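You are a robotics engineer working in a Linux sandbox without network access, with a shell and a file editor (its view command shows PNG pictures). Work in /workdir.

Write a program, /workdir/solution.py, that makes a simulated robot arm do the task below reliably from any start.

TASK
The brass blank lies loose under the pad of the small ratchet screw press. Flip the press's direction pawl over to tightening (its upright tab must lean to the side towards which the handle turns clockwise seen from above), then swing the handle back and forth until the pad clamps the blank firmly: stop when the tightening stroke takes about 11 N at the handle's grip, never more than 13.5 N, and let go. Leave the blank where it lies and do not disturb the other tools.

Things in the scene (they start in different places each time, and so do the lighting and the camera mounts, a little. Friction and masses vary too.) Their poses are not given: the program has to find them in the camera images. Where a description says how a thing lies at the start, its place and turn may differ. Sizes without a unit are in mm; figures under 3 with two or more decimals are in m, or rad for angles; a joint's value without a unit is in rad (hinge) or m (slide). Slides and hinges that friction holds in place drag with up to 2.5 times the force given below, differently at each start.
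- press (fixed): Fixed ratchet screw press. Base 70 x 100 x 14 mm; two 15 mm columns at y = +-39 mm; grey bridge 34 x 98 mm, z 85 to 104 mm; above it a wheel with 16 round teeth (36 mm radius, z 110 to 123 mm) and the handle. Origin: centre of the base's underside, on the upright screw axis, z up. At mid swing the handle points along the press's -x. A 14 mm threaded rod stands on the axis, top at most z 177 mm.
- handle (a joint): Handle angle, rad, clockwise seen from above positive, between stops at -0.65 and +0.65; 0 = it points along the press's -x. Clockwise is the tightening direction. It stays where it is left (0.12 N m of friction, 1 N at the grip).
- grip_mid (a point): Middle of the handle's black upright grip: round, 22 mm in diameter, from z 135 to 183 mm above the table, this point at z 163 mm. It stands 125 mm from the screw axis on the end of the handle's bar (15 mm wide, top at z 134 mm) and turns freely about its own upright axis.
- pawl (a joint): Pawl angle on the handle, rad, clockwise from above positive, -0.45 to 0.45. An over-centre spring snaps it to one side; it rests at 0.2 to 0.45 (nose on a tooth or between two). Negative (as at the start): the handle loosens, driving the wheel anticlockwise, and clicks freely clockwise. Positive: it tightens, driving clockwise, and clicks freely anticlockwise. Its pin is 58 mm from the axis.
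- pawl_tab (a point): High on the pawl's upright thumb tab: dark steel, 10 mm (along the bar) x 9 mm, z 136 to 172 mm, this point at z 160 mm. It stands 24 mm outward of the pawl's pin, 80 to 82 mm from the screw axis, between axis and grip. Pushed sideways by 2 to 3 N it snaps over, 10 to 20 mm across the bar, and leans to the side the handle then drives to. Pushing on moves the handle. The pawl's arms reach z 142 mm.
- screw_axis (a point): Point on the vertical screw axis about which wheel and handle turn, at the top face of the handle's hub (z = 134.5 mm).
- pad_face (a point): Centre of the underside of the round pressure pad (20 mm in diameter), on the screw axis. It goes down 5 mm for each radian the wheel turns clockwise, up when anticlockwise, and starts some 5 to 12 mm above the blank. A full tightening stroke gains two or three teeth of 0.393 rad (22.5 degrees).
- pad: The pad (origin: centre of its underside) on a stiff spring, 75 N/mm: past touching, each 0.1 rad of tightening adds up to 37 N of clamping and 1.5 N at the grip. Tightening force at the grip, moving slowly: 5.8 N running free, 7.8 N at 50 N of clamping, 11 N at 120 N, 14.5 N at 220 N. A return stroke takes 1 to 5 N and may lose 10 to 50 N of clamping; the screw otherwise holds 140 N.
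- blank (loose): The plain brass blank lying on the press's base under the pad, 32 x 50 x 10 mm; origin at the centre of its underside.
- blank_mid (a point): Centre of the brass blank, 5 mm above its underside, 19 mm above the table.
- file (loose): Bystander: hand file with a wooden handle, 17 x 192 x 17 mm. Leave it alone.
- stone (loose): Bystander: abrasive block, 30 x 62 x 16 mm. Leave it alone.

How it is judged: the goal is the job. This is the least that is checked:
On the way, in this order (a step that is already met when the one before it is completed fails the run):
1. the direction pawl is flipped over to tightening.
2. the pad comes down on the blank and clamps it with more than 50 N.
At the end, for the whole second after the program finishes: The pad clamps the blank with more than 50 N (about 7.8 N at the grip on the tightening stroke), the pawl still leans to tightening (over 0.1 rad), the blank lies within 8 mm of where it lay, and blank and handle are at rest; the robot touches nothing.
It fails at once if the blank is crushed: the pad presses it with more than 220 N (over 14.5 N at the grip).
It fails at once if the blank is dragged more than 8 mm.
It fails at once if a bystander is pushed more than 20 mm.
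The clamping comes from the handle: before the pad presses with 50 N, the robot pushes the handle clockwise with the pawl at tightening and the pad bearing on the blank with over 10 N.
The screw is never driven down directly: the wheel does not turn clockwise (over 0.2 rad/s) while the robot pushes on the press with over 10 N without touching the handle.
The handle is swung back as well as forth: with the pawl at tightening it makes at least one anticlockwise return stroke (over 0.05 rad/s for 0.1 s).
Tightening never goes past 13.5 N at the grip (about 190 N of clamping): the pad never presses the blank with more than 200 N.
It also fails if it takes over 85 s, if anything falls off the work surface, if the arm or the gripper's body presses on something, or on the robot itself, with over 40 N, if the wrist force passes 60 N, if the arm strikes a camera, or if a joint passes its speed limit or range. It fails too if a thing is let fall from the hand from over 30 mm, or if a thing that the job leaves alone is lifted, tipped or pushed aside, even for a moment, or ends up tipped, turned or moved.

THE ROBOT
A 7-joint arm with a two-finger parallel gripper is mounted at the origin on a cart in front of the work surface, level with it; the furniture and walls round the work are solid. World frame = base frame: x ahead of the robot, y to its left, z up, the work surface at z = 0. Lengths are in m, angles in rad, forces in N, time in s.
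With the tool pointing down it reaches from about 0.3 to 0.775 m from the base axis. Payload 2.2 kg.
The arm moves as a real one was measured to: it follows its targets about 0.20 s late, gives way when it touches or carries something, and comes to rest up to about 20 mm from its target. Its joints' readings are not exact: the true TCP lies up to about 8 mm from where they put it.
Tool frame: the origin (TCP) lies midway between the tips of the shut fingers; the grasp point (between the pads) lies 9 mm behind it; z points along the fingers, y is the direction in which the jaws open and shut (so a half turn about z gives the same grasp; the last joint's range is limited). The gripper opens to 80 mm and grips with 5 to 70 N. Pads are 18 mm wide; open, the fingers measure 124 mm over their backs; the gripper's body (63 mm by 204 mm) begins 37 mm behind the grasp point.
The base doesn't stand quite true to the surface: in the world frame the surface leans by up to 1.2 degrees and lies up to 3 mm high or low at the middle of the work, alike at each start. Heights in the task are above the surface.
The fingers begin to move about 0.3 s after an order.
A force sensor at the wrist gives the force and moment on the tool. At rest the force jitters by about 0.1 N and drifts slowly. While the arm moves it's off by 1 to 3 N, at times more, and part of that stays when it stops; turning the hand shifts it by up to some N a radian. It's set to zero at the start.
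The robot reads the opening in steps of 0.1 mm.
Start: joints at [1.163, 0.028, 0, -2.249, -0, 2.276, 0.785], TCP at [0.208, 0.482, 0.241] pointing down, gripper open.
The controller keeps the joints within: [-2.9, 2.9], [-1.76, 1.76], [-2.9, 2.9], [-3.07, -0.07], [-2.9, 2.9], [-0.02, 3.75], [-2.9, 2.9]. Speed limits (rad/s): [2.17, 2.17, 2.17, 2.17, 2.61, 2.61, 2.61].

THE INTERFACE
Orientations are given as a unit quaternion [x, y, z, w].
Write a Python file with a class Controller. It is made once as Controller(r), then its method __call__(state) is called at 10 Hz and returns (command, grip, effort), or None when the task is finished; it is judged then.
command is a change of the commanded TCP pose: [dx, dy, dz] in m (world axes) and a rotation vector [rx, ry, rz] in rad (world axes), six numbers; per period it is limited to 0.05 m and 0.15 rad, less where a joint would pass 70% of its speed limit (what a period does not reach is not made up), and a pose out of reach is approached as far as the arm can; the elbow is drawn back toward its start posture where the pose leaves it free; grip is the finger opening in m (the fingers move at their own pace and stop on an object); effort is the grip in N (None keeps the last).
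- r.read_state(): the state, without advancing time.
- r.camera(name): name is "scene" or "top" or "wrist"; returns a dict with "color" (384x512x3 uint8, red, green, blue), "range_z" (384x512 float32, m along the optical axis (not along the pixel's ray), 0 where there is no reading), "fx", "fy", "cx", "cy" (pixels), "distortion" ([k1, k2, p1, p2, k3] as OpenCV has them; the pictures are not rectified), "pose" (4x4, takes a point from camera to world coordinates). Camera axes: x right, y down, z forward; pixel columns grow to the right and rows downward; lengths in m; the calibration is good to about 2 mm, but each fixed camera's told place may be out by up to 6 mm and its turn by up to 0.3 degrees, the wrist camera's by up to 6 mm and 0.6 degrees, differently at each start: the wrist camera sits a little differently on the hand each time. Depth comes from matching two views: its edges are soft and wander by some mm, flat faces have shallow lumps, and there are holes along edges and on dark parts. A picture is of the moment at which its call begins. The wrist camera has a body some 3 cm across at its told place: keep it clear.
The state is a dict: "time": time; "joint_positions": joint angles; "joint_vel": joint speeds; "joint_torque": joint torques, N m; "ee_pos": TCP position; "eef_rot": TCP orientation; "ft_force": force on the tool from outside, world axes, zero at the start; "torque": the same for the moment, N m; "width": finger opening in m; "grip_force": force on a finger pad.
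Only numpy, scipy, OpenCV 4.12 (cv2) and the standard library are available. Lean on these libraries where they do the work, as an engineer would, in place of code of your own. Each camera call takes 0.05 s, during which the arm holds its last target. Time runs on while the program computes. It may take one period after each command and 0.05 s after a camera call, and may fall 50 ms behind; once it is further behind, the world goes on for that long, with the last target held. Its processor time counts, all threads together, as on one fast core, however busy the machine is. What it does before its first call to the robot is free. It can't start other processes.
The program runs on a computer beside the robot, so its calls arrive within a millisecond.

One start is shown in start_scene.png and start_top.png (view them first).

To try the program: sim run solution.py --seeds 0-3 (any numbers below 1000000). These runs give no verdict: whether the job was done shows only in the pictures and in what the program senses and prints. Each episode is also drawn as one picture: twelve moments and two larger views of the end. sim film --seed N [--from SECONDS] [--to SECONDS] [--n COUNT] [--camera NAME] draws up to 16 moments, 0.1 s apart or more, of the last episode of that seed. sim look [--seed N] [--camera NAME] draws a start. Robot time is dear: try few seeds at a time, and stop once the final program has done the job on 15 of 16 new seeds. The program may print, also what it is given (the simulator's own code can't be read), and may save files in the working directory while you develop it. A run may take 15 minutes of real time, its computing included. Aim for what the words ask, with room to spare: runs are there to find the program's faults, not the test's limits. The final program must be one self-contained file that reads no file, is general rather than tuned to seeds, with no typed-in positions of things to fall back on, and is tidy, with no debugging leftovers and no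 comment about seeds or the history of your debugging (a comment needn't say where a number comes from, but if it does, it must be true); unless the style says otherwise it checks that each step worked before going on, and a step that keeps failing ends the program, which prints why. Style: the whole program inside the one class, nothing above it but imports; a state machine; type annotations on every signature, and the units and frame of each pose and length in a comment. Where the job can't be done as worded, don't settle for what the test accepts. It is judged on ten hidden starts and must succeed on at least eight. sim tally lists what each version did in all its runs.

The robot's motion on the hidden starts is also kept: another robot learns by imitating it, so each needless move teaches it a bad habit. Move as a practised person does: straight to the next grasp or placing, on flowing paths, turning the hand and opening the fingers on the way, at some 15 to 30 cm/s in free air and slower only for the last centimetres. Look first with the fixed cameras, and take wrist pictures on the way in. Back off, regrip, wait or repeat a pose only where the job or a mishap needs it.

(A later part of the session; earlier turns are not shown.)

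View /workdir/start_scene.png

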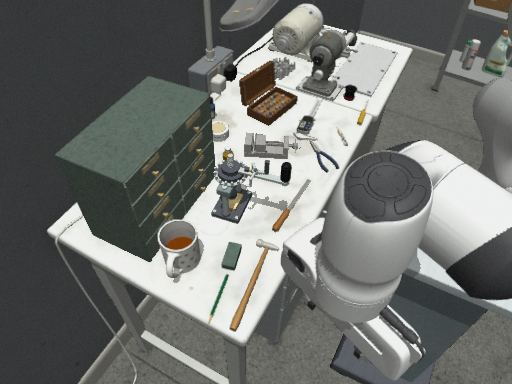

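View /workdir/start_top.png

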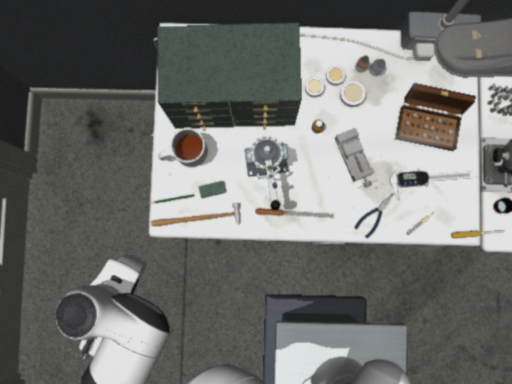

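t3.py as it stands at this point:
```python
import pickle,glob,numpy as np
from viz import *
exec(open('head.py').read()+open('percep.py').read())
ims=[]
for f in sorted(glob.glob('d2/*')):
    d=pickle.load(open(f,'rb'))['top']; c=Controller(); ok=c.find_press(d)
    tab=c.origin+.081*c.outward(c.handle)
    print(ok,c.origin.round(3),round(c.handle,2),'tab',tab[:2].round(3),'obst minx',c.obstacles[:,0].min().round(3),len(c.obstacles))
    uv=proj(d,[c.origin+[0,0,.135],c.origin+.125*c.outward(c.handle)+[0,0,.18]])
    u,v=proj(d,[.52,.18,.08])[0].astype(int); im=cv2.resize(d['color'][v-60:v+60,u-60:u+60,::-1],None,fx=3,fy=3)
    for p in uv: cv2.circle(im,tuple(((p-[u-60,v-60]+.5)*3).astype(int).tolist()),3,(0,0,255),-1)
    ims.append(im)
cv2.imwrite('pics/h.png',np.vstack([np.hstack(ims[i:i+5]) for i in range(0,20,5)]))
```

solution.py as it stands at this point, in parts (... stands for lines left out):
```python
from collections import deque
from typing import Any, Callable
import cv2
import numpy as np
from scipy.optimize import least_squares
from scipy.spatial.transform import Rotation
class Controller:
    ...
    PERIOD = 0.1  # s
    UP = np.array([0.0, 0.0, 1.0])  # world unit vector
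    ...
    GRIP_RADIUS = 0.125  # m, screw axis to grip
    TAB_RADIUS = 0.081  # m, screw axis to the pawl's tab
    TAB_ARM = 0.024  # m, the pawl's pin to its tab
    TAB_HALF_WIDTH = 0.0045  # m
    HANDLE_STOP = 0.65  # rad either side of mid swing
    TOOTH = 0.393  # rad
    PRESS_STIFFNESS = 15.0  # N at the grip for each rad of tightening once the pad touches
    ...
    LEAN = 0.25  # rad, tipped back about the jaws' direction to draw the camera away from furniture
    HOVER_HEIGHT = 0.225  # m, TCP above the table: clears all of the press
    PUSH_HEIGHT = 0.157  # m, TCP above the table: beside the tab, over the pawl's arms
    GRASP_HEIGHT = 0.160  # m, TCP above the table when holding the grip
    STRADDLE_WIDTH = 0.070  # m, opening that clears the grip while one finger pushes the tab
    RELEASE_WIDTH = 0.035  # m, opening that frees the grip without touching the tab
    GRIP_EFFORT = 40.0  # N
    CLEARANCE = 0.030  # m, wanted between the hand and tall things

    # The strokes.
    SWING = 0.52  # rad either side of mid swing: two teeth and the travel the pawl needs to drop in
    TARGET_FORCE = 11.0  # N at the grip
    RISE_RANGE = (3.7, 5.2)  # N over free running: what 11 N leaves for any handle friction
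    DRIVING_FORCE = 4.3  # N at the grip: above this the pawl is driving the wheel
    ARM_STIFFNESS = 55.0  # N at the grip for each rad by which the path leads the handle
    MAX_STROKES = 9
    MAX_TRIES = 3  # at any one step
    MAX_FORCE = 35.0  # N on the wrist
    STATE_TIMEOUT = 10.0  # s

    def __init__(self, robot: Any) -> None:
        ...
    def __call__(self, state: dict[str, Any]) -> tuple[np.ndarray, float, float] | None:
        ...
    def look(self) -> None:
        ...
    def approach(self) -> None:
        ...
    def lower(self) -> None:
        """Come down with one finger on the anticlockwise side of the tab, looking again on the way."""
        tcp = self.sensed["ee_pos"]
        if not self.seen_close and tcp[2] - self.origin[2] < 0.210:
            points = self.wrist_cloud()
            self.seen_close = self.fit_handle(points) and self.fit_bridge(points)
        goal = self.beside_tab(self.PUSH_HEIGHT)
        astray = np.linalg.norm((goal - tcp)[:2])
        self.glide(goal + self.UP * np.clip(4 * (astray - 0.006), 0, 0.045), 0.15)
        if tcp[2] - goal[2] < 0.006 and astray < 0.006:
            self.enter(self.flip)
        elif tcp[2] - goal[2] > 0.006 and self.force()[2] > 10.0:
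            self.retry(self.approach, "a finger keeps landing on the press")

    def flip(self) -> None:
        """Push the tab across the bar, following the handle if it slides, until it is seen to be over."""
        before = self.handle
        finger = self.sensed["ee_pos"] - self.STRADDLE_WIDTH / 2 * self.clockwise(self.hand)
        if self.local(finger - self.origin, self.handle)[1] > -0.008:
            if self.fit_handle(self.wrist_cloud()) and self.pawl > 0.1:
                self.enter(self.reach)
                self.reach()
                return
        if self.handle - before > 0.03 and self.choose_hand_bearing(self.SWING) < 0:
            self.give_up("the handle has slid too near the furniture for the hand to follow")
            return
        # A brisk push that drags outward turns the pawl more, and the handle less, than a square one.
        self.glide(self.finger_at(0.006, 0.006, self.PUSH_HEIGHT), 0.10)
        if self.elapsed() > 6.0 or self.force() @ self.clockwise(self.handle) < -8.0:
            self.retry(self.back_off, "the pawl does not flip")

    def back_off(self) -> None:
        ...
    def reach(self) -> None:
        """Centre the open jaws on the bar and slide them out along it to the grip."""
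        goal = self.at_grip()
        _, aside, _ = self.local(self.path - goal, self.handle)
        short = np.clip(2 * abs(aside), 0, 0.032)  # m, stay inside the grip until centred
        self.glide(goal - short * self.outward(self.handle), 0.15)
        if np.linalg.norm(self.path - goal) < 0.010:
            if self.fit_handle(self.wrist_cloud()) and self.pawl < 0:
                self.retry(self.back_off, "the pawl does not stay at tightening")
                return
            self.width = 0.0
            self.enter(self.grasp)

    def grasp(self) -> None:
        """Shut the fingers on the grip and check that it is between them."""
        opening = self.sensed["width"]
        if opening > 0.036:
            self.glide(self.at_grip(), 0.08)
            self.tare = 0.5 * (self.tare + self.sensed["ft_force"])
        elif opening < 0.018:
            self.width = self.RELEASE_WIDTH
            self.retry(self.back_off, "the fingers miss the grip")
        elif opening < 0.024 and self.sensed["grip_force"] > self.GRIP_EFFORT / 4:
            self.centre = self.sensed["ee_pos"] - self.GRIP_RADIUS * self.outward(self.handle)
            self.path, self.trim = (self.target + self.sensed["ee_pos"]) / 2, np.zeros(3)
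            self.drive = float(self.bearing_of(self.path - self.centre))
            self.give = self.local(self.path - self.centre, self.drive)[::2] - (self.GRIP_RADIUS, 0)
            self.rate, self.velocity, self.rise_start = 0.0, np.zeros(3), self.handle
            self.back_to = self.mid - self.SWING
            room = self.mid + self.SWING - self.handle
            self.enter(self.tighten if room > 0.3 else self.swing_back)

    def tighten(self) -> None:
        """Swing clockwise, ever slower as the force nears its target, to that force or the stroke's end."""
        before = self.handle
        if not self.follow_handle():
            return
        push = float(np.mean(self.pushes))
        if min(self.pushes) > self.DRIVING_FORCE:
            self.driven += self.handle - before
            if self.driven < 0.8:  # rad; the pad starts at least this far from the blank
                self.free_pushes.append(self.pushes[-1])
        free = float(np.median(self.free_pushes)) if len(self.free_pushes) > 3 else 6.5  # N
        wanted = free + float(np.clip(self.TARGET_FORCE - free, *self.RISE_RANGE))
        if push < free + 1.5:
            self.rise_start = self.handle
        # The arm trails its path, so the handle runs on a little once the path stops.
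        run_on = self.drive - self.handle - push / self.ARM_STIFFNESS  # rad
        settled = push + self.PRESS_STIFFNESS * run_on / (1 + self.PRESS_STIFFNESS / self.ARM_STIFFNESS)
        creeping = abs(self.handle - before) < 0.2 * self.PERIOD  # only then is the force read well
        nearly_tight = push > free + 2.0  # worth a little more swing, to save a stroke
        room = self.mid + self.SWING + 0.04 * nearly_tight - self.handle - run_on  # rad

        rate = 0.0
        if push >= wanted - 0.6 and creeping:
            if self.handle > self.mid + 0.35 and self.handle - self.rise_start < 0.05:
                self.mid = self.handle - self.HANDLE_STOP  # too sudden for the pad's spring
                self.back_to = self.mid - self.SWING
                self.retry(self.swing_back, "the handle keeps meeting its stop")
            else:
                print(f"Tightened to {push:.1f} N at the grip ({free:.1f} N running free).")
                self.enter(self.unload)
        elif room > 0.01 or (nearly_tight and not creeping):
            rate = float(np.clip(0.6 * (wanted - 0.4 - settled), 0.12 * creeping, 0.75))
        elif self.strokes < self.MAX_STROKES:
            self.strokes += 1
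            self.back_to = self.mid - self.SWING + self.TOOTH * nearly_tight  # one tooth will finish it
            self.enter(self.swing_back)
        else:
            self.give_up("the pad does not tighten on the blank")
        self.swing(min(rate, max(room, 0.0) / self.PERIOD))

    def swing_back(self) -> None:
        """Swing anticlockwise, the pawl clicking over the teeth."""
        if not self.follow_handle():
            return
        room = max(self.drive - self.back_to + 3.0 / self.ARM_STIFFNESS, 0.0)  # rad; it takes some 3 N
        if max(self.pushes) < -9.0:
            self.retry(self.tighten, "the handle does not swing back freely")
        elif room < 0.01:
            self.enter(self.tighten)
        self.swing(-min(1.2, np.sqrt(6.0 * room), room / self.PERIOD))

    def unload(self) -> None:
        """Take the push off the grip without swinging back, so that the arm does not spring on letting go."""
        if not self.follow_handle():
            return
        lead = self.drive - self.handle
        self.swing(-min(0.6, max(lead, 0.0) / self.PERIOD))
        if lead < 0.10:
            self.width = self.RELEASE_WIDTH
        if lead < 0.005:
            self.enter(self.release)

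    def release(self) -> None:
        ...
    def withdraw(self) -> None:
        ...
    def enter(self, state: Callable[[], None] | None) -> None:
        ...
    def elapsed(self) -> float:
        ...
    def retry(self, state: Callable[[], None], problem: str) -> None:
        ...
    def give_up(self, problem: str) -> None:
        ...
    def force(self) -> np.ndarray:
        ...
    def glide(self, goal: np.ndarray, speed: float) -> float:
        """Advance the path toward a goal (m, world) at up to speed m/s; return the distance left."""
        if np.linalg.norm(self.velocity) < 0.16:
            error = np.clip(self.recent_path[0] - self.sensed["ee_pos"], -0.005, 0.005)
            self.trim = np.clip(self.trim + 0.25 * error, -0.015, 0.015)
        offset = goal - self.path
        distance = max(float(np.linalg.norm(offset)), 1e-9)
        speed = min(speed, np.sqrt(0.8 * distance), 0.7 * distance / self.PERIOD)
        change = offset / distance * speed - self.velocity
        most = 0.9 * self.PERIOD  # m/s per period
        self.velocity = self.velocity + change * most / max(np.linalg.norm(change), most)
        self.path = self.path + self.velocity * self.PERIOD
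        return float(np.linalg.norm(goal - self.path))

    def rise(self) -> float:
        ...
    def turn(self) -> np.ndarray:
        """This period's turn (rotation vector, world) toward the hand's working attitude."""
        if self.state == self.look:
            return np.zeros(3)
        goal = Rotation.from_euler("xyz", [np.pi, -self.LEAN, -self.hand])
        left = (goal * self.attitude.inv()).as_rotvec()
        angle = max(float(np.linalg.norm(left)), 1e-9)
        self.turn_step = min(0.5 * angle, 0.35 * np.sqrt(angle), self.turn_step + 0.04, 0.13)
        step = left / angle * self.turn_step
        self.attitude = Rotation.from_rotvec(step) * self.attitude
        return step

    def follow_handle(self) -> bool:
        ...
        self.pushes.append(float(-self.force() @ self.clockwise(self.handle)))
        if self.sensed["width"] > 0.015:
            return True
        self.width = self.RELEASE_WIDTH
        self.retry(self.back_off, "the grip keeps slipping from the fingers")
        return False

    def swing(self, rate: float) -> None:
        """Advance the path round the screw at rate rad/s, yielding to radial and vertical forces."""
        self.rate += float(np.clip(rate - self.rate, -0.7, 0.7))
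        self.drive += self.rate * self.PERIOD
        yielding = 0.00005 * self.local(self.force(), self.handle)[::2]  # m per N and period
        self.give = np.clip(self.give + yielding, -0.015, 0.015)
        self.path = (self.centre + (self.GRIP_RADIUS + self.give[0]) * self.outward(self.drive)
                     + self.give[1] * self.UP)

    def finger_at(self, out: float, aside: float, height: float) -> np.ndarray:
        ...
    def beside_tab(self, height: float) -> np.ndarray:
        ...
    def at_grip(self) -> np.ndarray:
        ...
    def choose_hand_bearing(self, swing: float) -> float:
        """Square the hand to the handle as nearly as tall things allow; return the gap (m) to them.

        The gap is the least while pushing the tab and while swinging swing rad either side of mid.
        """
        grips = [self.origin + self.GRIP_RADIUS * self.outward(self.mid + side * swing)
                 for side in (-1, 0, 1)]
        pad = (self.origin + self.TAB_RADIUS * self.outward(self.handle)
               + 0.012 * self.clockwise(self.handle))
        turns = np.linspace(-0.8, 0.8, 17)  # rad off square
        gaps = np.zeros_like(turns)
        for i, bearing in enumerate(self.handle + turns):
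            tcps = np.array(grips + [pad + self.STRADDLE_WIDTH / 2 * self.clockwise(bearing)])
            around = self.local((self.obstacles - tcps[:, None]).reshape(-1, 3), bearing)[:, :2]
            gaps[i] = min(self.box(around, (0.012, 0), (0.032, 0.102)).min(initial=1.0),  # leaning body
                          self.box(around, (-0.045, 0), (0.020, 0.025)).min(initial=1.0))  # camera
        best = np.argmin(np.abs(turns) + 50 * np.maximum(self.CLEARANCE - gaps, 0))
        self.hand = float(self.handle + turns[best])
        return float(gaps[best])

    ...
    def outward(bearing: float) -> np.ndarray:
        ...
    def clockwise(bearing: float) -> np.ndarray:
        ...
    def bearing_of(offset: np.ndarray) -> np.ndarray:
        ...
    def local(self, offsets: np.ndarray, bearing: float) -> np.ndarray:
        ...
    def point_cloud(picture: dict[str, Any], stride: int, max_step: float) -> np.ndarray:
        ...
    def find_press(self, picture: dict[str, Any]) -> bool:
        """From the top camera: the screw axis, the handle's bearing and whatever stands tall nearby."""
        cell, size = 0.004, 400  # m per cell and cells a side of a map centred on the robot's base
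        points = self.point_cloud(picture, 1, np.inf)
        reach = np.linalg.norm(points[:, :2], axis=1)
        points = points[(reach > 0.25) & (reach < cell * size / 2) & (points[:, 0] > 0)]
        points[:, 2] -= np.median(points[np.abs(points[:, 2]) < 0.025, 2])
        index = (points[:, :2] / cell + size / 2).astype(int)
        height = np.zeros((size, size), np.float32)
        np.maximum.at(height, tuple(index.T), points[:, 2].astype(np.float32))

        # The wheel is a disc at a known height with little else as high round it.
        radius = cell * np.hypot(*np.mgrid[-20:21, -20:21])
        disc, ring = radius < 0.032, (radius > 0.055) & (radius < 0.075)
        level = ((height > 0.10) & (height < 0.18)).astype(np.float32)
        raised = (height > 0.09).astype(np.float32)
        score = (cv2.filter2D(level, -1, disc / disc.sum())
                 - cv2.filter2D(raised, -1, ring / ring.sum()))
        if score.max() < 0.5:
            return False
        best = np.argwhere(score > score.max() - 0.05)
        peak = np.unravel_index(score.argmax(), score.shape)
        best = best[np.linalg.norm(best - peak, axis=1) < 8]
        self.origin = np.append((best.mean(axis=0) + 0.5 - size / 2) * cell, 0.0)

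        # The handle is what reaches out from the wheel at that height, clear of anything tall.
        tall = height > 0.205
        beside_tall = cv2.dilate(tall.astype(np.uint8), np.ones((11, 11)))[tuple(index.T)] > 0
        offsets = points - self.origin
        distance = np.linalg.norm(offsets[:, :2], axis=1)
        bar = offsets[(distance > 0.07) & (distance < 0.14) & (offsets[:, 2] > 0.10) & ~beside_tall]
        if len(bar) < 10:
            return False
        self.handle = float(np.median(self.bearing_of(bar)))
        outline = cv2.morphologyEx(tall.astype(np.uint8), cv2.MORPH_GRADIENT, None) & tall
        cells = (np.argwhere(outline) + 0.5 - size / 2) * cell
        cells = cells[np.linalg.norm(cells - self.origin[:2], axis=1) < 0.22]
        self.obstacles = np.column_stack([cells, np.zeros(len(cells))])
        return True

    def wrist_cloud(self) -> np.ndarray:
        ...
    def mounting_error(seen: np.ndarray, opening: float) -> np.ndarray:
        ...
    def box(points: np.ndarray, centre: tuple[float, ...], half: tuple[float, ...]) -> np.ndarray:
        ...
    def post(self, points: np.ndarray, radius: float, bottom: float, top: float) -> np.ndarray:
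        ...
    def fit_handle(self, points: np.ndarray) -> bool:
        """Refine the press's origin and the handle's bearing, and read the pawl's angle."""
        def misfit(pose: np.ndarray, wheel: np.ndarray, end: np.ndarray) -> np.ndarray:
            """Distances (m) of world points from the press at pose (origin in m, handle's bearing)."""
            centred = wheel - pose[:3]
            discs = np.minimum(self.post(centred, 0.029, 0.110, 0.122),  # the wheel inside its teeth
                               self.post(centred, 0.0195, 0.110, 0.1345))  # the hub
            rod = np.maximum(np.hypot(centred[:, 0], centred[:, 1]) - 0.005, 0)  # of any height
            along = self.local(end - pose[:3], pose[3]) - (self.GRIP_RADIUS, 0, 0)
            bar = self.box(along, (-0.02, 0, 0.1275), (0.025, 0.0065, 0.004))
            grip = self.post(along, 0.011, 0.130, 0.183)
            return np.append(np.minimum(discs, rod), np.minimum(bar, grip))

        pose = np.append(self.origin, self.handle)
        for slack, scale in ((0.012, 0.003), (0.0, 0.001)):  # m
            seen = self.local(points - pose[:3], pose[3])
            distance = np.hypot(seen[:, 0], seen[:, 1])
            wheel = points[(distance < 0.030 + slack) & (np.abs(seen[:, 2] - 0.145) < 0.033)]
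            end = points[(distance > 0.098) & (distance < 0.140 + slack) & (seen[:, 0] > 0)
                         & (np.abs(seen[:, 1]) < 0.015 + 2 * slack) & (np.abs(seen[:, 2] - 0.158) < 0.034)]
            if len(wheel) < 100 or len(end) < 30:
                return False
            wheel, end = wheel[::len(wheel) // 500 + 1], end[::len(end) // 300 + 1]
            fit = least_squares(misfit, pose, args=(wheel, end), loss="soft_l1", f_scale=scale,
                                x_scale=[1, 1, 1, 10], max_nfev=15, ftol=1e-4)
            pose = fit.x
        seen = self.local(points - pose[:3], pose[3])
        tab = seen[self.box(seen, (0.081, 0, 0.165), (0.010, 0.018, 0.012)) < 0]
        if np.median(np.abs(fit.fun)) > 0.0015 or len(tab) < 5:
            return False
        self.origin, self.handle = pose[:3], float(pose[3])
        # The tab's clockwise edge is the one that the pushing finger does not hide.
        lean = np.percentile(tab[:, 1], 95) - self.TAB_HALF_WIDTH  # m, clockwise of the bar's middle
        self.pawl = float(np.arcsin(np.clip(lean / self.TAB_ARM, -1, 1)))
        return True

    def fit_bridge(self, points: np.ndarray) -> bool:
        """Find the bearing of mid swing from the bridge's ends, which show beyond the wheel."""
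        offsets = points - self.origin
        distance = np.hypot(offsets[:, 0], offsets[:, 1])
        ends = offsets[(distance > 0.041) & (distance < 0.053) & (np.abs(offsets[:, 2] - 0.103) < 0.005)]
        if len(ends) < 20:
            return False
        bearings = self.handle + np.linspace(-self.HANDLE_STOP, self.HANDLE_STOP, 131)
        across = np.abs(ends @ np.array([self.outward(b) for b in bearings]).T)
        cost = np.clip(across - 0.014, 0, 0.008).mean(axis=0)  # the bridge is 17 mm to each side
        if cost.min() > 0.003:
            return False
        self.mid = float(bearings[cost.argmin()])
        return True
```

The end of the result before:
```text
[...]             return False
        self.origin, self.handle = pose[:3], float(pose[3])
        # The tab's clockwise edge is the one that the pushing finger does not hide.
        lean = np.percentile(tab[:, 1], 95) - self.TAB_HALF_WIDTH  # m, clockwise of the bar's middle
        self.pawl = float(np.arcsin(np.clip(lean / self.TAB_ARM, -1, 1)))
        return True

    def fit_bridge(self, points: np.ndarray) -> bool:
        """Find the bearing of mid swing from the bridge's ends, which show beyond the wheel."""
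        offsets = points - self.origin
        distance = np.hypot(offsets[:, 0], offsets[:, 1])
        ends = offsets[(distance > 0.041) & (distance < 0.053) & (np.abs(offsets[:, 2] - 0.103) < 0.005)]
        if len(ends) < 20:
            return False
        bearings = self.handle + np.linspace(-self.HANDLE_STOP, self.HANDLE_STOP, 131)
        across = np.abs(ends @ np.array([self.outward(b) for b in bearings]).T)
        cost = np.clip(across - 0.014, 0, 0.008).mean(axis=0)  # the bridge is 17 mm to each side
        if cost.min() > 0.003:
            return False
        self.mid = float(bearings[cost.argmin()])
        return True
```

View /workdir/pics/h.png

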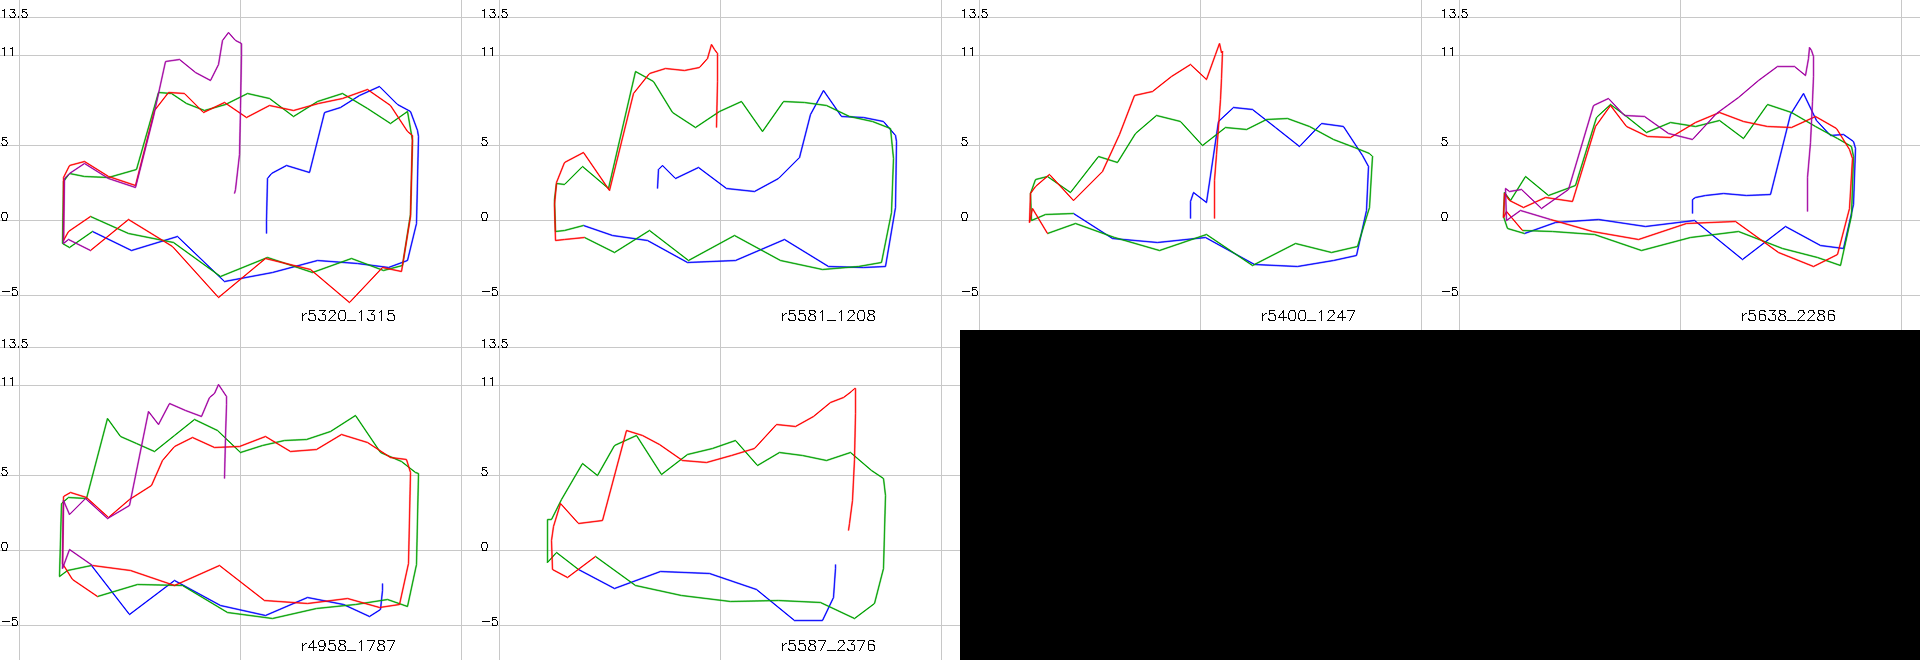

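```bash
cd /workdir; python3 - <<'E'
s=open('solution.py').read()
def rep(a,b):
    global s
    assert s.count(a)==1,a
    s=s.replace(a,b)
a=s.index("    def tighten("); b=s.index("    def swing_back")
s=s[:a]+'''    def tighten(self) -> None:
        """Swing clockwise, slowing as the force nears its target, to that force or the stroke's end."""
        before = self.handle
        if not self.follow_handle():
            return
        push = float(np.mean(self.pushes))  # N
        free = self.free_running_force(self.handle - before)  # N
        wanted = free + float(np.clip(self.TARGET_FORCE - free, *self.RISE_RANGE))  # N
        if push < free + 1.5:
            self.rise_start = self.handle
        # The arm trails its path, so handle and force run on a little once the path stops.
        run_on = self.drive - self.handle - push / self.ARM_STIFFNESS  # rad
        settled = push + run_on / (1 / self.PRESS_STIFFNESS + 1 / self.ARM_STIFFNESS)  # N
        creeping = abs(self.handle - before) < 0.2 * self.PERIOD  # only then is the force read well
        nearly_tight = push > free + 2.0  # worth a little more swing, to save a stroke
        room = self.mid + self.SWING + 0.04 * nearly_tight - self.handle - run_on  # rad

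        rate = 0.0  # rad/s
        if push >= wanted and creeping:
            if self.handle > self.mid + 0.35 and self.handle - self.rise_start < 0.05:
                self.mid = self.handle - self.HANDLE_STOP  # too sudden a rise for the pad's spring
                self.back_to = self.mid - self.SWING
                self.retry(self.swing_back, "the handle keeps meeting its stop")
            else:
                print(f"Tightened to {push:.1f} N at the grip ({free:.1f} N running free).")
                self.enter(self.unload)
        elif room > 0.01 or (nearly_tight and not creeping):
            rate = float(np.clip(0.6 * (wanted + 0.3 - settled), 0.15 * creeping, 0.75))
        elif self.strokes < self.MAX_STROKES:
            self.strokes += 1
            self.back_to = self.mid - self.SWING + self.TOOTH * nearly_tight  # one tooth finishes it
            self.enter(self.swing_back)
        else:
            self.give_up("the pad does not tighten on the blank")
        self.swing(min(rate, max(room, 0.0) / self.PERIOD))

'''+s[b:]
rep('''    def swing(self, rate''','''    def free_running_force(self, advance: float) -> float:
        """Force (N) that drives the unloaded screw, updated after the handle's latest advance (rad)."""
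        if min(self.pushes) > self.DRIVING_FORCE:
            self.driven += advance
            if self.driven < 0.7:  # rad; the pad starts farther than this from the blank
                self.free_pushes.append(self.pushes[-1])
        return float(np.median(self.free_pushes)) if len(self.free_pushes) > 3 else self.FREE_FORCE

    def swing(self, rate''')
rep("    TARGET_FORCE = 11.0  # N at the grip\n    RISE_RANGE = (3.7, 5.2)  # N over free running: what 11 N leaves for any handle friction\n",
"    TARGET_FORCE = 10.7  # N at the grip at which to stop; it settles at about 11 N\n    RISE_RANGE = (3.9, 4.7)  # N over free running: bounds the clamping despite friction and drift\n    FREE_FORCE = 6.5  # N at the grip running free, assumed until it has been measured\n")
rep("(push" if False else "astray = np.linalg.norm((goal - tcp)[:2])","astray = np.linalg.norm((goal - tcp)[:2])  # m; the hand stays high until this is small")
rep('''        tcp = self.sensed["ee_pos"]
''','''        tcp = self.sensed["ee_pos"]  # m, world
''')
rep('''        finger = self.sensed["ee_pos"] - self.STRADDLE_WIDTH / 2 * self.clockwise(self.hand)
        if self.local(finger - self.origin, self.handle)[1] > -0.008:
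''','''        pad = self.sensed["ee_pos"] - self.STRADDLE_WIDTH / 2 * self.clockwise(self.hand)  # m, world
        if self.local(pad - self.origin, self.handle)[1] > -0.008:  # m; the tab may be over by now
''')
rep('''        goal = self.at_grip()
        _, aside, _ = self.local(self.path - goal, self.handle)
''','''        goal = self.at_grip()  # m, world
        aside = self.local(self.path - goal, self.handle)[1]  # m, clockwise of the bar
''')
rep('goal = self.beside_tab(self.PUSH_HEIGHT)\n','goal = self.beside_tab(self.PUSH_HEIGHT)  # m, world\n')
rep('''        opening = self.sensed["width"]
''','''        opening = self.sensed["width"]  # m; the grip is 0.022 m across
''')
rep("            room = self.mid + self.SWING - self.handle\n","            room = self.mid + self.SWING - self.handle  # rad\n")
rep("        lead = self.drive - self.handle\n","        lead = self.drive - self.handle  # rad\n")
rep('"""Take the push off the grip without swinging back, so that the arm does not spring on letting go."""','"""Take the push off the grip without swinging back, lest the arm spring on letting go."""')
rep("        offset = goal - self.path\n","        offset = goal - self.path  # m, world\n")
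rep('"ee_pos"], -0.005, 0.005)','"ee_pos"], -0.005, 0.005)  # m, world')
rep('[np.pi, -self.LEAN, -self.hand])','[np.pi, -self.LEAN, -self.hand])  # tool to world')
rep("                 for side in (-1, 0, 1)]","                 for side in (-1, 0, 1)]  # m, world")
rep("               + 0.012 * self.clockwise(self.handle))","               + 0.012 * self.clockwise(self.handle))  # m, world: the pushing pad at its farthest")
rep("        gaps = np.zeros_like(turns)\n","        gaps = np.zeros_like(turns)  # m, from boxes in the hand's (outward, clockwise) plane\n")
rep("        height = np.zeros((size, size), np.float32)\n","        height = np.zeros((size, size), np.float32)  # m above the table\n")
rep("        radius = cell * np.hypot(*np.mgrid[-20:21, -20:21])\n","        radius = cell * np.hypot(*np.mgrid[-20:21, -20:21])  # m\n")
s=s.replace("        offsets = points - self.origin\n","        offsets = points - self.origin  # m, world axes, from the foot of the screw axis\n")
s=s.replace("seen = self.local(points - pose[:3], pose[3])\n","seen = self.local(points - pose[:3], pose[3])  # m, along the bar, across it and up\n")
rep('''            end = points[(distance > 0.098) & (distance < 0.140 + slack) & (seen[:, 0] > 0)
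                         & (np.abs(seen[:, 1]) < 0.015 + 2 * slack) & (np.abs(seen[:, 2] - 0.158) < 0.034)]''','''            end = points[(distance > 0.098) & (distance < 0.140 + slack) & (seen[:, 0] > 0)
                         & (np.abs(seen[:, 1]) < 0.015 + 2 * slack)
                         & (np.abs(seen[:, 2] - 0.158) < 0.034)]''')
rep("        # A brisk push that drags outward turns the pawl more, and the handle less, than a square one.\n","        # Push briskly and a little outward, to favour turning the pawl over sliding the handle.\n")
open('solution.py','w').write(s)
E
awk 'length>106' solution.py
cat solution.py devtail.py > dev.py
# forced mishaps
cp dev.py m1.py; cat >> m1.py <<'E'
Controller.SWING=0.52
_f=Controller.fit_bridge
def f(s,p):
    ok=_f(s,p); s.mid-=0.2; return ok
Controller.fit_bridge=f
E
cp dev.py m2.py; cat >> m2.py <<'E'
_f=Controller.fit_bridge
def f(s,p):
    ok=_f(s,p); s.mid+=0.2; return ok
Controller.fit_bridge=f
_g=Controller.at_grip
Controller.at_grip=lambda s:_g(s)+(0 if s.failures else .026)*s.outward(s.handle)
E
sim run m1.py --seeds 35; sim run m2.py --seeds 32
```

```text
seed 35: ran (16.35 s)
  peaks (forces smoothed over 0.04 s; joint_speed as a share of its limit): {'wrist_N': 13.3, 'joint_speed': 0.41}
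  printed:
    Tightened to 11.5 N at the grip (6.7 N running free).
    r5578_2340 hand 0.11 gap 0.069 driven 1.32 tare [-1.9  0.  -0.3] shift [ 3.9 -2.6 -3.9] {}
    1.4 approach fit 1 o 558.3 238.2 6.5 h 0.110 pawl -0.28 mid 1 -0.200
    2.0 lower fit 1 o 559.0 236.9 6.4 h 0.119 pawl -0.34 mid 1 -0.231
    3.1 flip fit 1 o 559.1 238.3 5.8 h 0.100 pawl -0.11
    3.3 flip fit 1 o 559.5 238.1 5.7 h 0.105 pawl 0.31
    3.9 reach fit 1 o 558.7 237.7 5.8 h 0.107 pawl 0.38
    15.0 withdraw fit 1 o 557.8 234.1 6.2 h -0.553 pawl 0.29
    approach@0.1(0.00) lower@1.6(0.51) flip@2.8(0.55) reach@3.5(0.54) grasp@4.0(0.54) swing_back@4.9(0.54) tighten@6.1(-0.46) swing_back@7.9(0.46) tighten@9.2(-0.46) swing_back@11.0(0.43) tighten@12.3(-0.46) unload@13.7(-0.11) release@14.3(-0.13) withdraw@14.5(-0.13)
    range -0.48 0.54 maxpush 12.2
seed 35 drawn, picture: /workdir/pics/film_50_35.png
1 run
seed 32: ran (19.05 s)
  peaks (forces smoothed over 0.04 s; joint_speed as a share of its limit): {'wrist_N': 19.24, 'joint_speed': 0.42}
  printed:
    Tightened to 11.4 N at the grip (6.2 N running free).
    r5400_1248 hand -0.02 gap 0.098 driven 1.26 tare [-1.1  0.7  0.1] shift [-0.7 -0.8  2. ] {'the fingers miss the grip': 1}
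    1.8 approach fit 1 o 540.4 126.4 5.6 h -0.073 pawl -0.24 mid 1 -0.013
    2.3 lower fit 1 o 540.9 125.7 5.3 h -0.076 pawl -0.27 mid 1 -0.026
    3.5 flip fit 1 o 540.3 126.5 4.8 h -0.070 pawl -0.12
    3.6 flip fit 1 o 540.3 126.6 4.9 h -0.062 pawl 0.32
    4.2 reach fit 1 o 540.0 126.1 5.1 h -0.051 pawl 0.37
    6.0 approach fit 1 o 539.4 124.2 5.9 h -0.019 pawl 0.26 mid 1 -0.009
    6.7 lower fit 1 o 540.8 125.0 5.5 h -0.049 pawl 0.34 mid 1 -0.029
    7.9 flip fit 1 o 540.3 126.2 5.0 h -0.057 pawl 0.42
    8.4 reach fit 1 o 540.5 126.0 4.9 h -0.052 pawl 0.38
    17.7 withdraw fit 1 o 540.0 124.8 5.5 h 0.026 pawl 0.34
    approach@0.1(0.00) lower@1.9(-0.26) flip@3.0(-0.25) reach@3.8(-0.24) grasp@4.3(-0.22) back_off@5.2(-0.22) approach@5.7(-0.22) lower@6.2(-0.21) flip@7.5(-0.22) reach@8.1(-0.23) grasp@8.6(-0.22) tighten@9.5(-0.22) swing_back@10.8(0.43) tighten@12.0(-0.47) swing_back@13.8(0.44) tighten@15.0(-0.48) unload@16.3(-0.13) release@17.0(-0.14) withdraw@17.1(-0.14)
    range -0.53 0.45 maxpush 12.7
seed 32 drawn, picture: /workdir/pics/film_51_32.png
1 run
```

```bash
cd /workdir; sim run solution.py --seeds 100-107
```

```text
seed 100: ran (15.65 s)
  peaks (forces smoothed over 0.04 s; joint_speed as a share of its limit): {'wrist_N': 12.86, 'joint_speed': 0.43}
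  printed:
    Tightened to 11.9 N at the grip (7.8 N running free).
seed 101: ran (13.15 s, 0.05 s of it while the program computed)
  peaks (forces smoothed over 0.04 s; joint_speed as a share of its limit): {'wrist_N': 12.17, 'joint_speed': 0.41}
  printed:
    Tightened to 11.7 N at the grip (7.4 N running free).
seed 102: ran (12.85 s)
  peaks (forces smoothed over 0.04 s; joint_speed as a share of its limit): {'wrist_N': 12.41, 'joint_speed': 0.39}
  printed:
    Tightened to 11.2 N at the grip (6.6 N running free).
seed 103: ran (16.0 s)
  peaks (forces smoothed over 0.04 s; joint_speed as a share of its limit): {'wrist_N': 12.67, 'joint_speed': 0.4}
  printed:
    Tightened to 10.8 N at the grip (6.6 N running free).
seed 104: ran (16.63 s, 0.08 s of it while the program computed)
  peaks (forces smoothed over 0.04 s; joint_speed as a share of its limit): {'wrist_N': 11.18, 'joint_speed': 0.39}
  printed:
    Tightened to 10.9 N at the grip (6.2 N running free).
seed 105: ran (15.65 s)
  peaks (forces smoothed over 0.04 s; joint_speed as a share of its limit): {'wrist_N': 11.92, 'joint_speed': 0.41}
  printed:
    Tightened to 10.7 N at the grip (6.6 N running free).
seed 106: ran (17.15 s)
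  peaks (forces smoothed over 0.04 s; joint_speed as a share of its limit): {'wrist_N': 11.45, 'joint_speed': 0.4}
  printed:
    Tightened to 11.2 N at the grip (6.7 N running free).
seed 107: ran (19.65 s)
  peaks (forces smoothed over 0.04 s; joint_speed as a share of its limit): {'wrist_N': 11.51, 'joint_speed': 0.39}
  printed:
    Tightened to 10.9 N at the grip (6.5 N running free).
seed 100 drawn, picture: /workdir/pics/film_59_100.png
seed 101 drawn, picture: /workdir/pics/film_59_101.png
seed 102 drawn, picture: /workdir/pics/film_59_102.png
seed 103 drawn, picture: /workdir/pics/film_59_103.png
seed 104 drawn, picture: /workdir/pics/film_59_104.png
seed 105 drawn, picture: /workdir/pics/film_59_105.png
seed 106 drawn, picture: /workdir/pics/film_59_106.png
seed 107 drawn, picture: /workdir/pics/film_59_107.png
8 run
```

```bash
cd /workdir; sim run solution.py --seeds 108-115; python3 - <<'E'
import cv2,glob,numpy as np
ims=[]
for s in range(100,116):
    f=sorted(glob.glob(f'pics/film_*_{s}.png'))[-1]; im=cv2.imread(f)[675:]
    im=cv2.resize(np.hstack([im[:,150:480],im[60:270,660:990][:,:].repeat(1,0)[:210].copy() if 0 else cv2.resize(im[40:290,680:930],(450,450))]),None,fx=.62,fy=.62,interpolation=cv2.INTER_AREA)
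    cv2.putText(im,str(s),(5,20),0,.7,(0,0,255),2); ims.append(im)
cv2.imwrite('pics/h.png',np.vstack([np.hstack(ims[i:i+4]) for i in range(0,16,4)]))
E
```

View /workdir/pics/h.png

```text
seed 108: ran (18.15 s)
  peaks (forces smoothed over 0.04 s; joint_speed as a share of its limit): {'wrist_N': 12.87, 'joint_speed': 0.39}
  printed:
    Tightened to 11.9 N at the grip (7.3 N running free).
seed 109: ran (17.05 s)
  peaks (forces smoothed over 0.04 s; joint_speed as a share of its limit): {'wrist_N': 12.34, 'joint_speed': 0.39}
  printed:
    Tightened to 12.4 N at the grip (8.0 N running free).
seed 110: ran (18.55 s)
  peaks (forces smoothed over 0.04 s; joint_speed as a share of its limit): {'wrist_N': 12.74, 'joint_speed': 0.41}
  printed:
    Tightened to 11.2 N at the grip (7.3 N running free).
seed 111: ran (18.35 s)
  peaks (forces smoothed over 0.04 s; joint_speed as a share of its limit): {'wrist_N': 13.09, 'joint_speed': 0.42}
  printed:
    Tightened to 12.0 N at the grip (7.7 N running free).
seed 112: ran (17.75 s)
  peaks (forces smoothed over 0.04 s; joint_speed as a share of its limit): {'wrist_N': 12.42, 'joint_speed': 0.39}
  printed:
    Tightened to 10.7 N at the grip (6.7 N running free).
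seed 113: ran (20.35 s)
  peaks (forces smoothed over 0.04 s; joint_speed as a share of its limit): {'wrist_N': 11.69, 'joint_speed': 0.42}
  printed:
    Tightened to 11.1 N at the grip (6.5 N running free).
seed 114: ran (13.15 s)
  peaks (forces smoothed over 0.04 s; joint_speed as a share of its limit): {'wrist_N': 12.74, 'joint_speed': 0.4}
  printed:
    Tightened to 11.6 N at the grip (6.4 N running free).
seed 115: ran (18.81 s, 0.06 s of it while the program computed)
  peaks (forces smoothed over 0.04 s; joint_speed as a share of its limit): {'wrist_N': 11.95, 'joint_speed': 0.43}
  printed:
    Tightened to 11.1 N at the grip (6.7 N running free).
seed 108 drawn, picture: /workdir/pics/film_67_108.png
seed 109 drawn, picture: /workdir/pics/film_67_109.png
seed 110 drawn, picture: /workdir/pics/film_67_110.png
seed 111 drawn, picture: /workdir/pics/film_67_111.png
seed 112 drawn, picture: /workdir/pics/film_67_112.png
seed 113 drawn, picture: /workdir/pics/film_67_113.png
seed 114 drawn, picture: /workdir/pics/film_67_114.png
seed 115 drawn, picture: /workdir/pics/film_67_115.png
8 run
```

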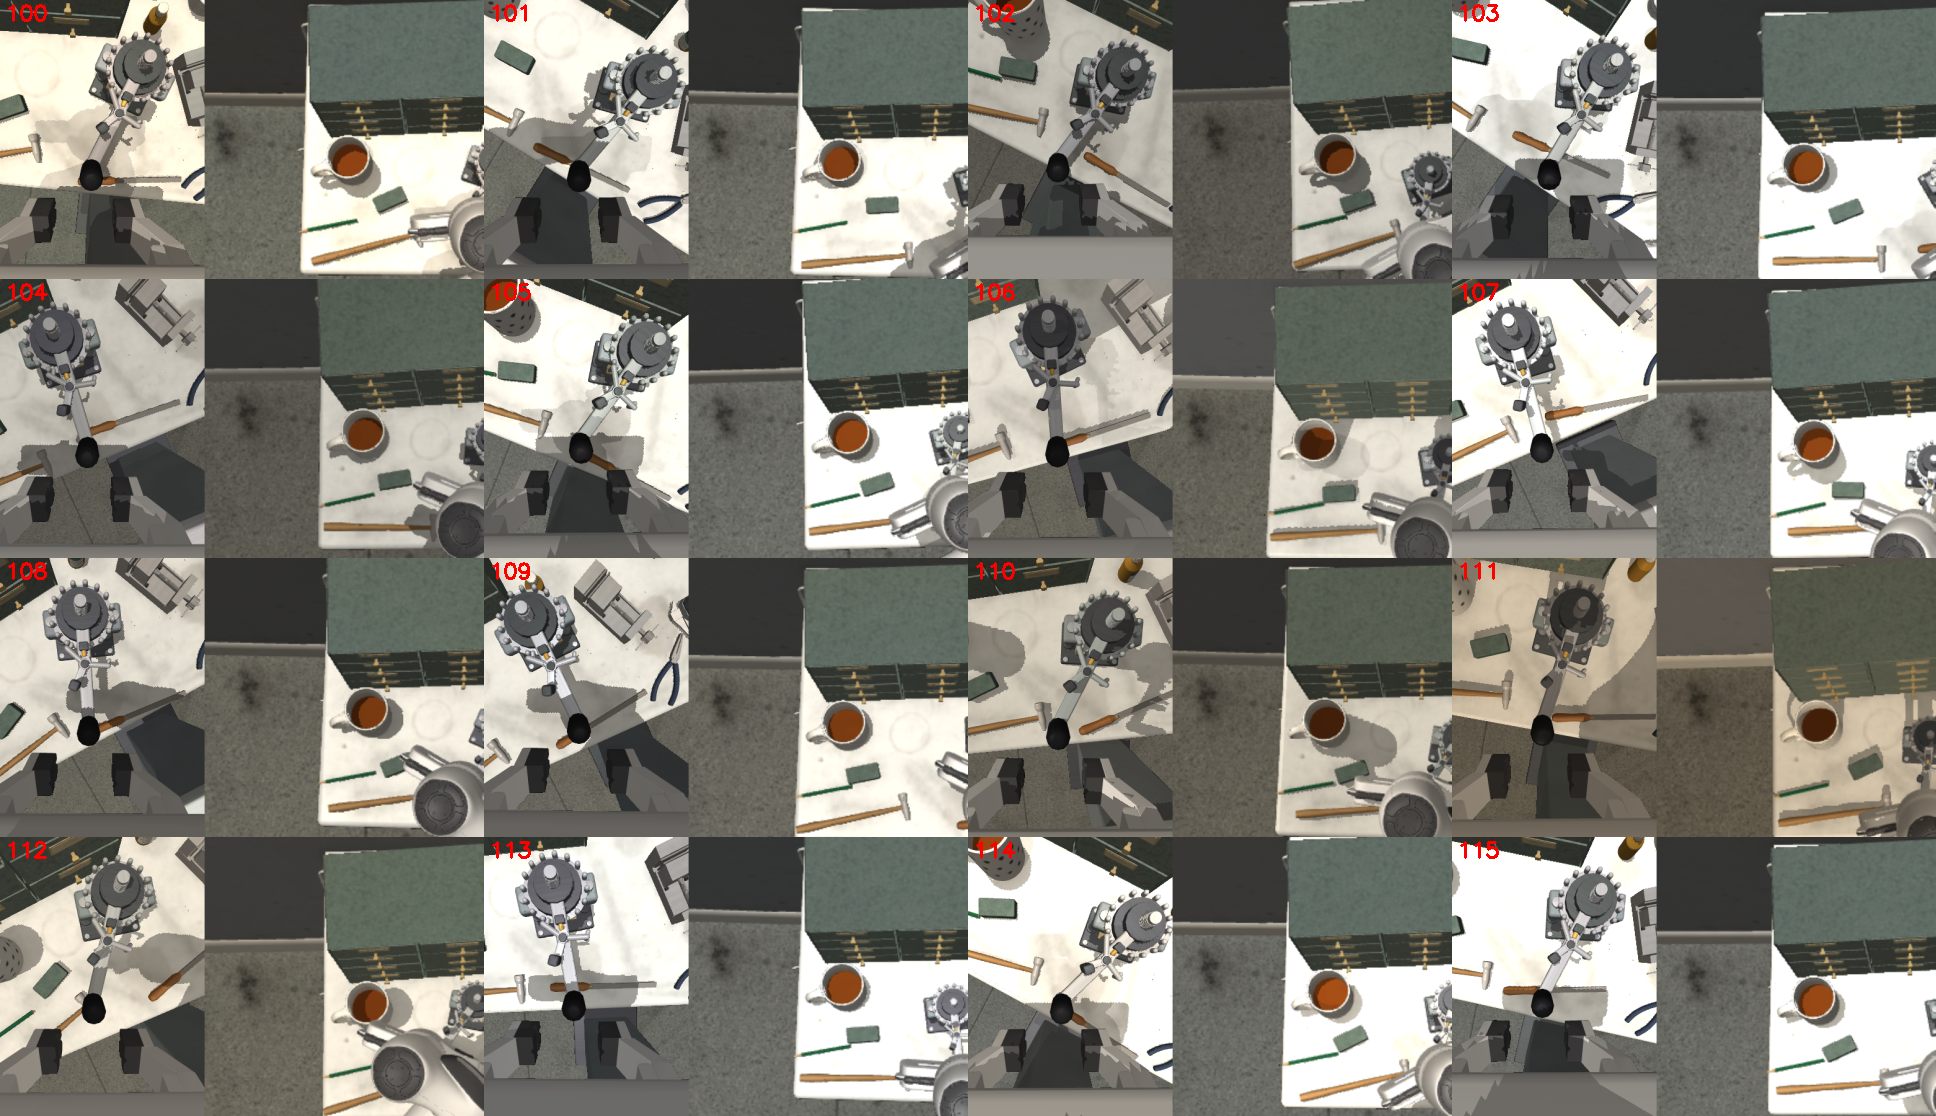

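```bash
cd /workdir; sim film --seed 113 --from 2.5 --to 19 --n 16 --camera wrist; python3 - <<'E'
import cv2,glob,numpy as np
ims=[]
for s in range(100,116):
    im=cv2.imread(sorted(glob.glob(f'pics/film_*_{s}.png'))[-1])
    c=lambda x,y:cv2.resize(im[y+80:y+140,x+110:x+170],None,fx=4,fy=4,interpolation=cv2.INTER_CUBIC)
    o=np.hstack([c(0,0),c(900,450)]); cv2.putText(o,str(s),(5,20),0,.7,(0,0,255),2); ims.append(o)
cv2.imwrite('pics/h.png',np.vstack([np.hstack(ims[i:i+4]) for i in range(0,16,4)]))
E
cp $(ls -t pics/part_*_113.png|head -1) pics/p.png; sim tally | tail -15
```

View /workdir/pics/h.png

View /workdir/pics/p.png

```text
picture: /workdir/pics/part_2_113.png
version 1, cap.py: 6 runs, on seeds 0-5; peak wrist force 0 N, highest fall 0 mm, largest shift of a thing to be left alone 0 mm
version 2, ex1.py: 4 runs, on seeds 0-3; peak wrist force 2 N, highest fall 0 mm, largest shift of a thing to be left alone 0 mm
version 3, ex2.py: 3 runs, on seeds 0-2; peak wrist force 10 N, highest fall 0 mm, largest shift of a thing to be left alone 0 mm
version 4, cap2.py: 20 runs, on seeds 10-29; peak wrist force 0 N, highest fall 0 mm, largest shift of a thing to be left alone 0 mm
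version 5, dev.py: 2 runs, on seeds 1-2; peak wrist force 14 N, highest fall 0 mm, largest shift of a thing to be left alone 0 mm
version 6, dev.py: 4 runs, on seeds 10-13; peak wrist force 13 N, highest fall 0 mm, largest shift of a thing to be left alone 0 mm
version 7, dev.py: 4 runs, on seeds 12,14-15,17; peak wrist force 13 N, highest fall 0 mm, largest shift of a thing to be left alone 0 mm
version 8, dev.py: 6 runs, on seeds 30-35; peak wrist force 12 N, highest fall 0 mm, largest shift of a thing to be left alone 0 mm
version 9, m1.py: 1 runs, on seeds 35; peak wrist force 13 N, highest fall 0 mm, largest shift of a thing to be left alone 0 mm
version 10, m2.py: 1 runs, on seeds 32; peak wrist force 19 N, highest fall 0 mm, largest shift of a thing to be left alone 0 mm
version 11, solution.py as it stands: 16 runs, on seeds 100-115; peak wrist force 13 N, highest fall 0 mm, largest shift of a thing to be left alone 0 mm
```

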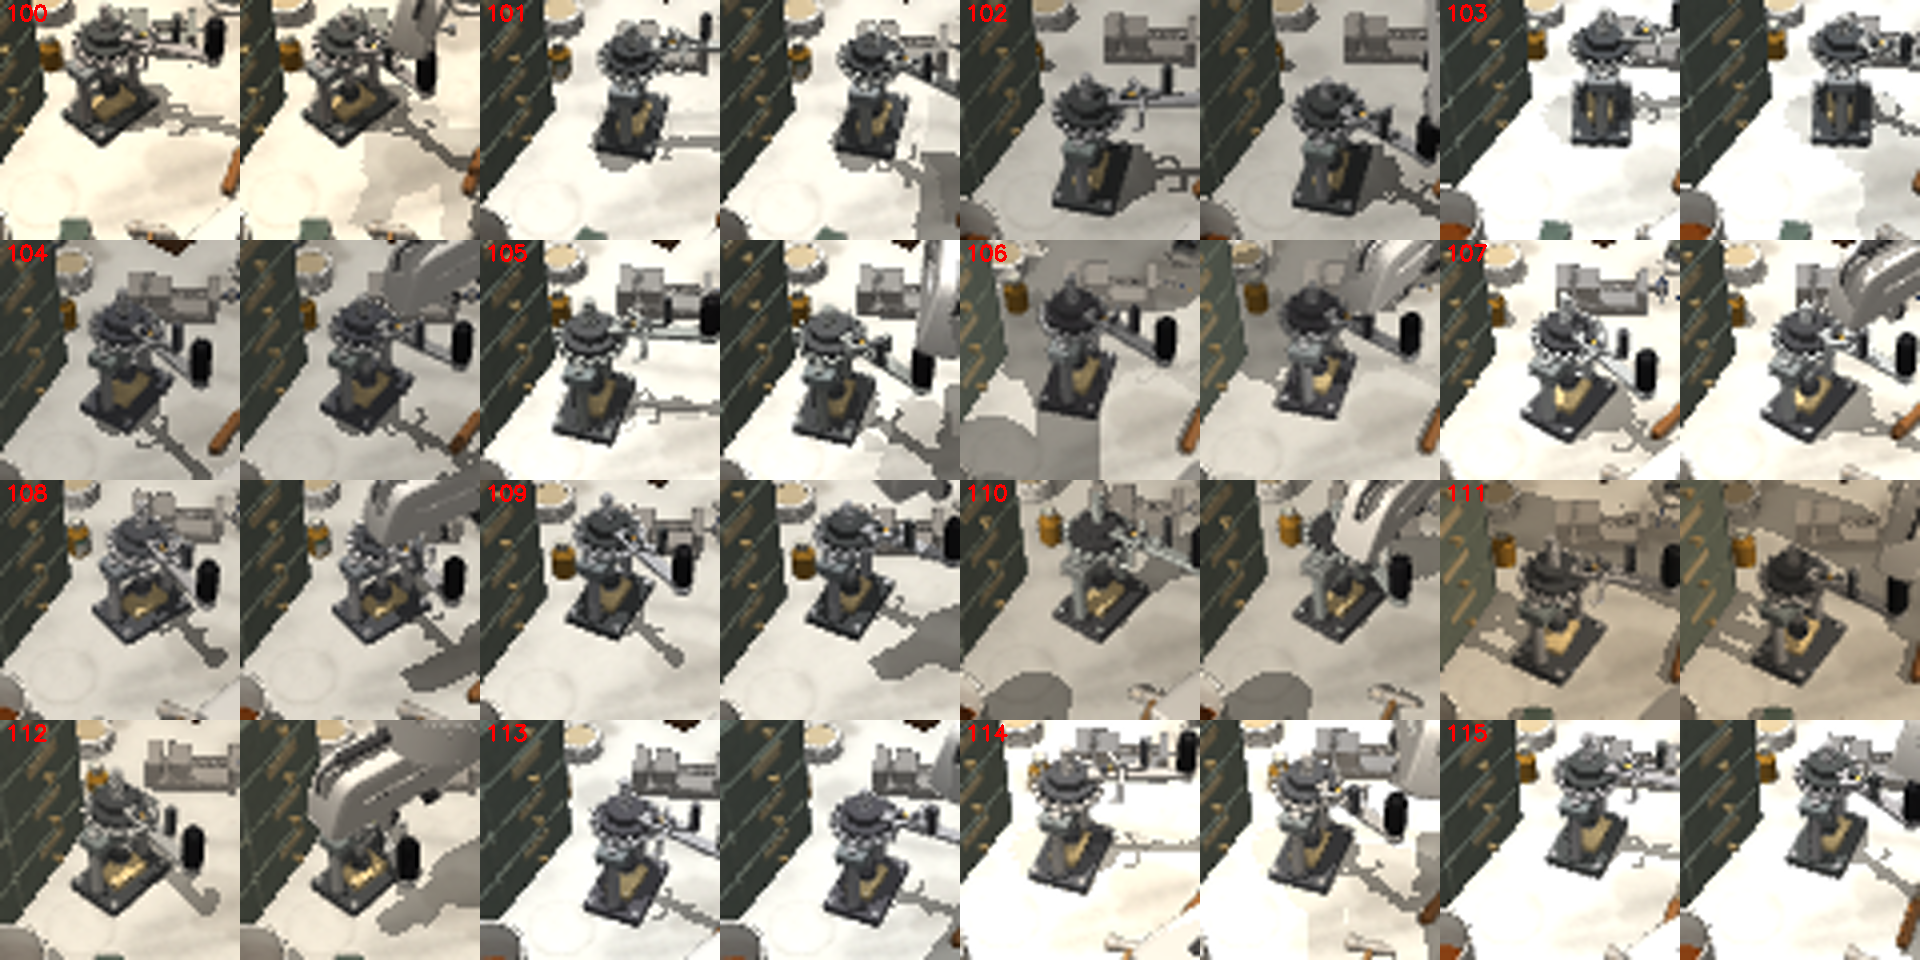

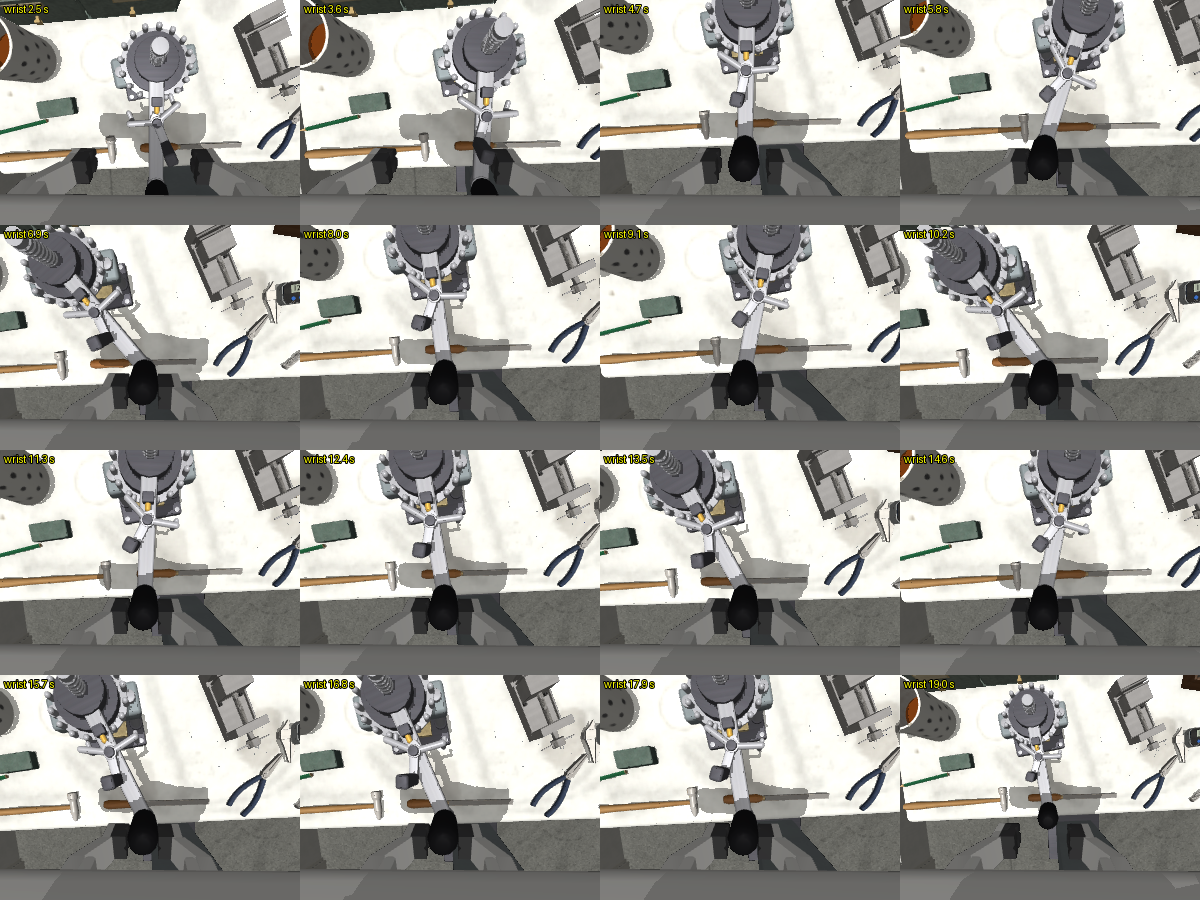

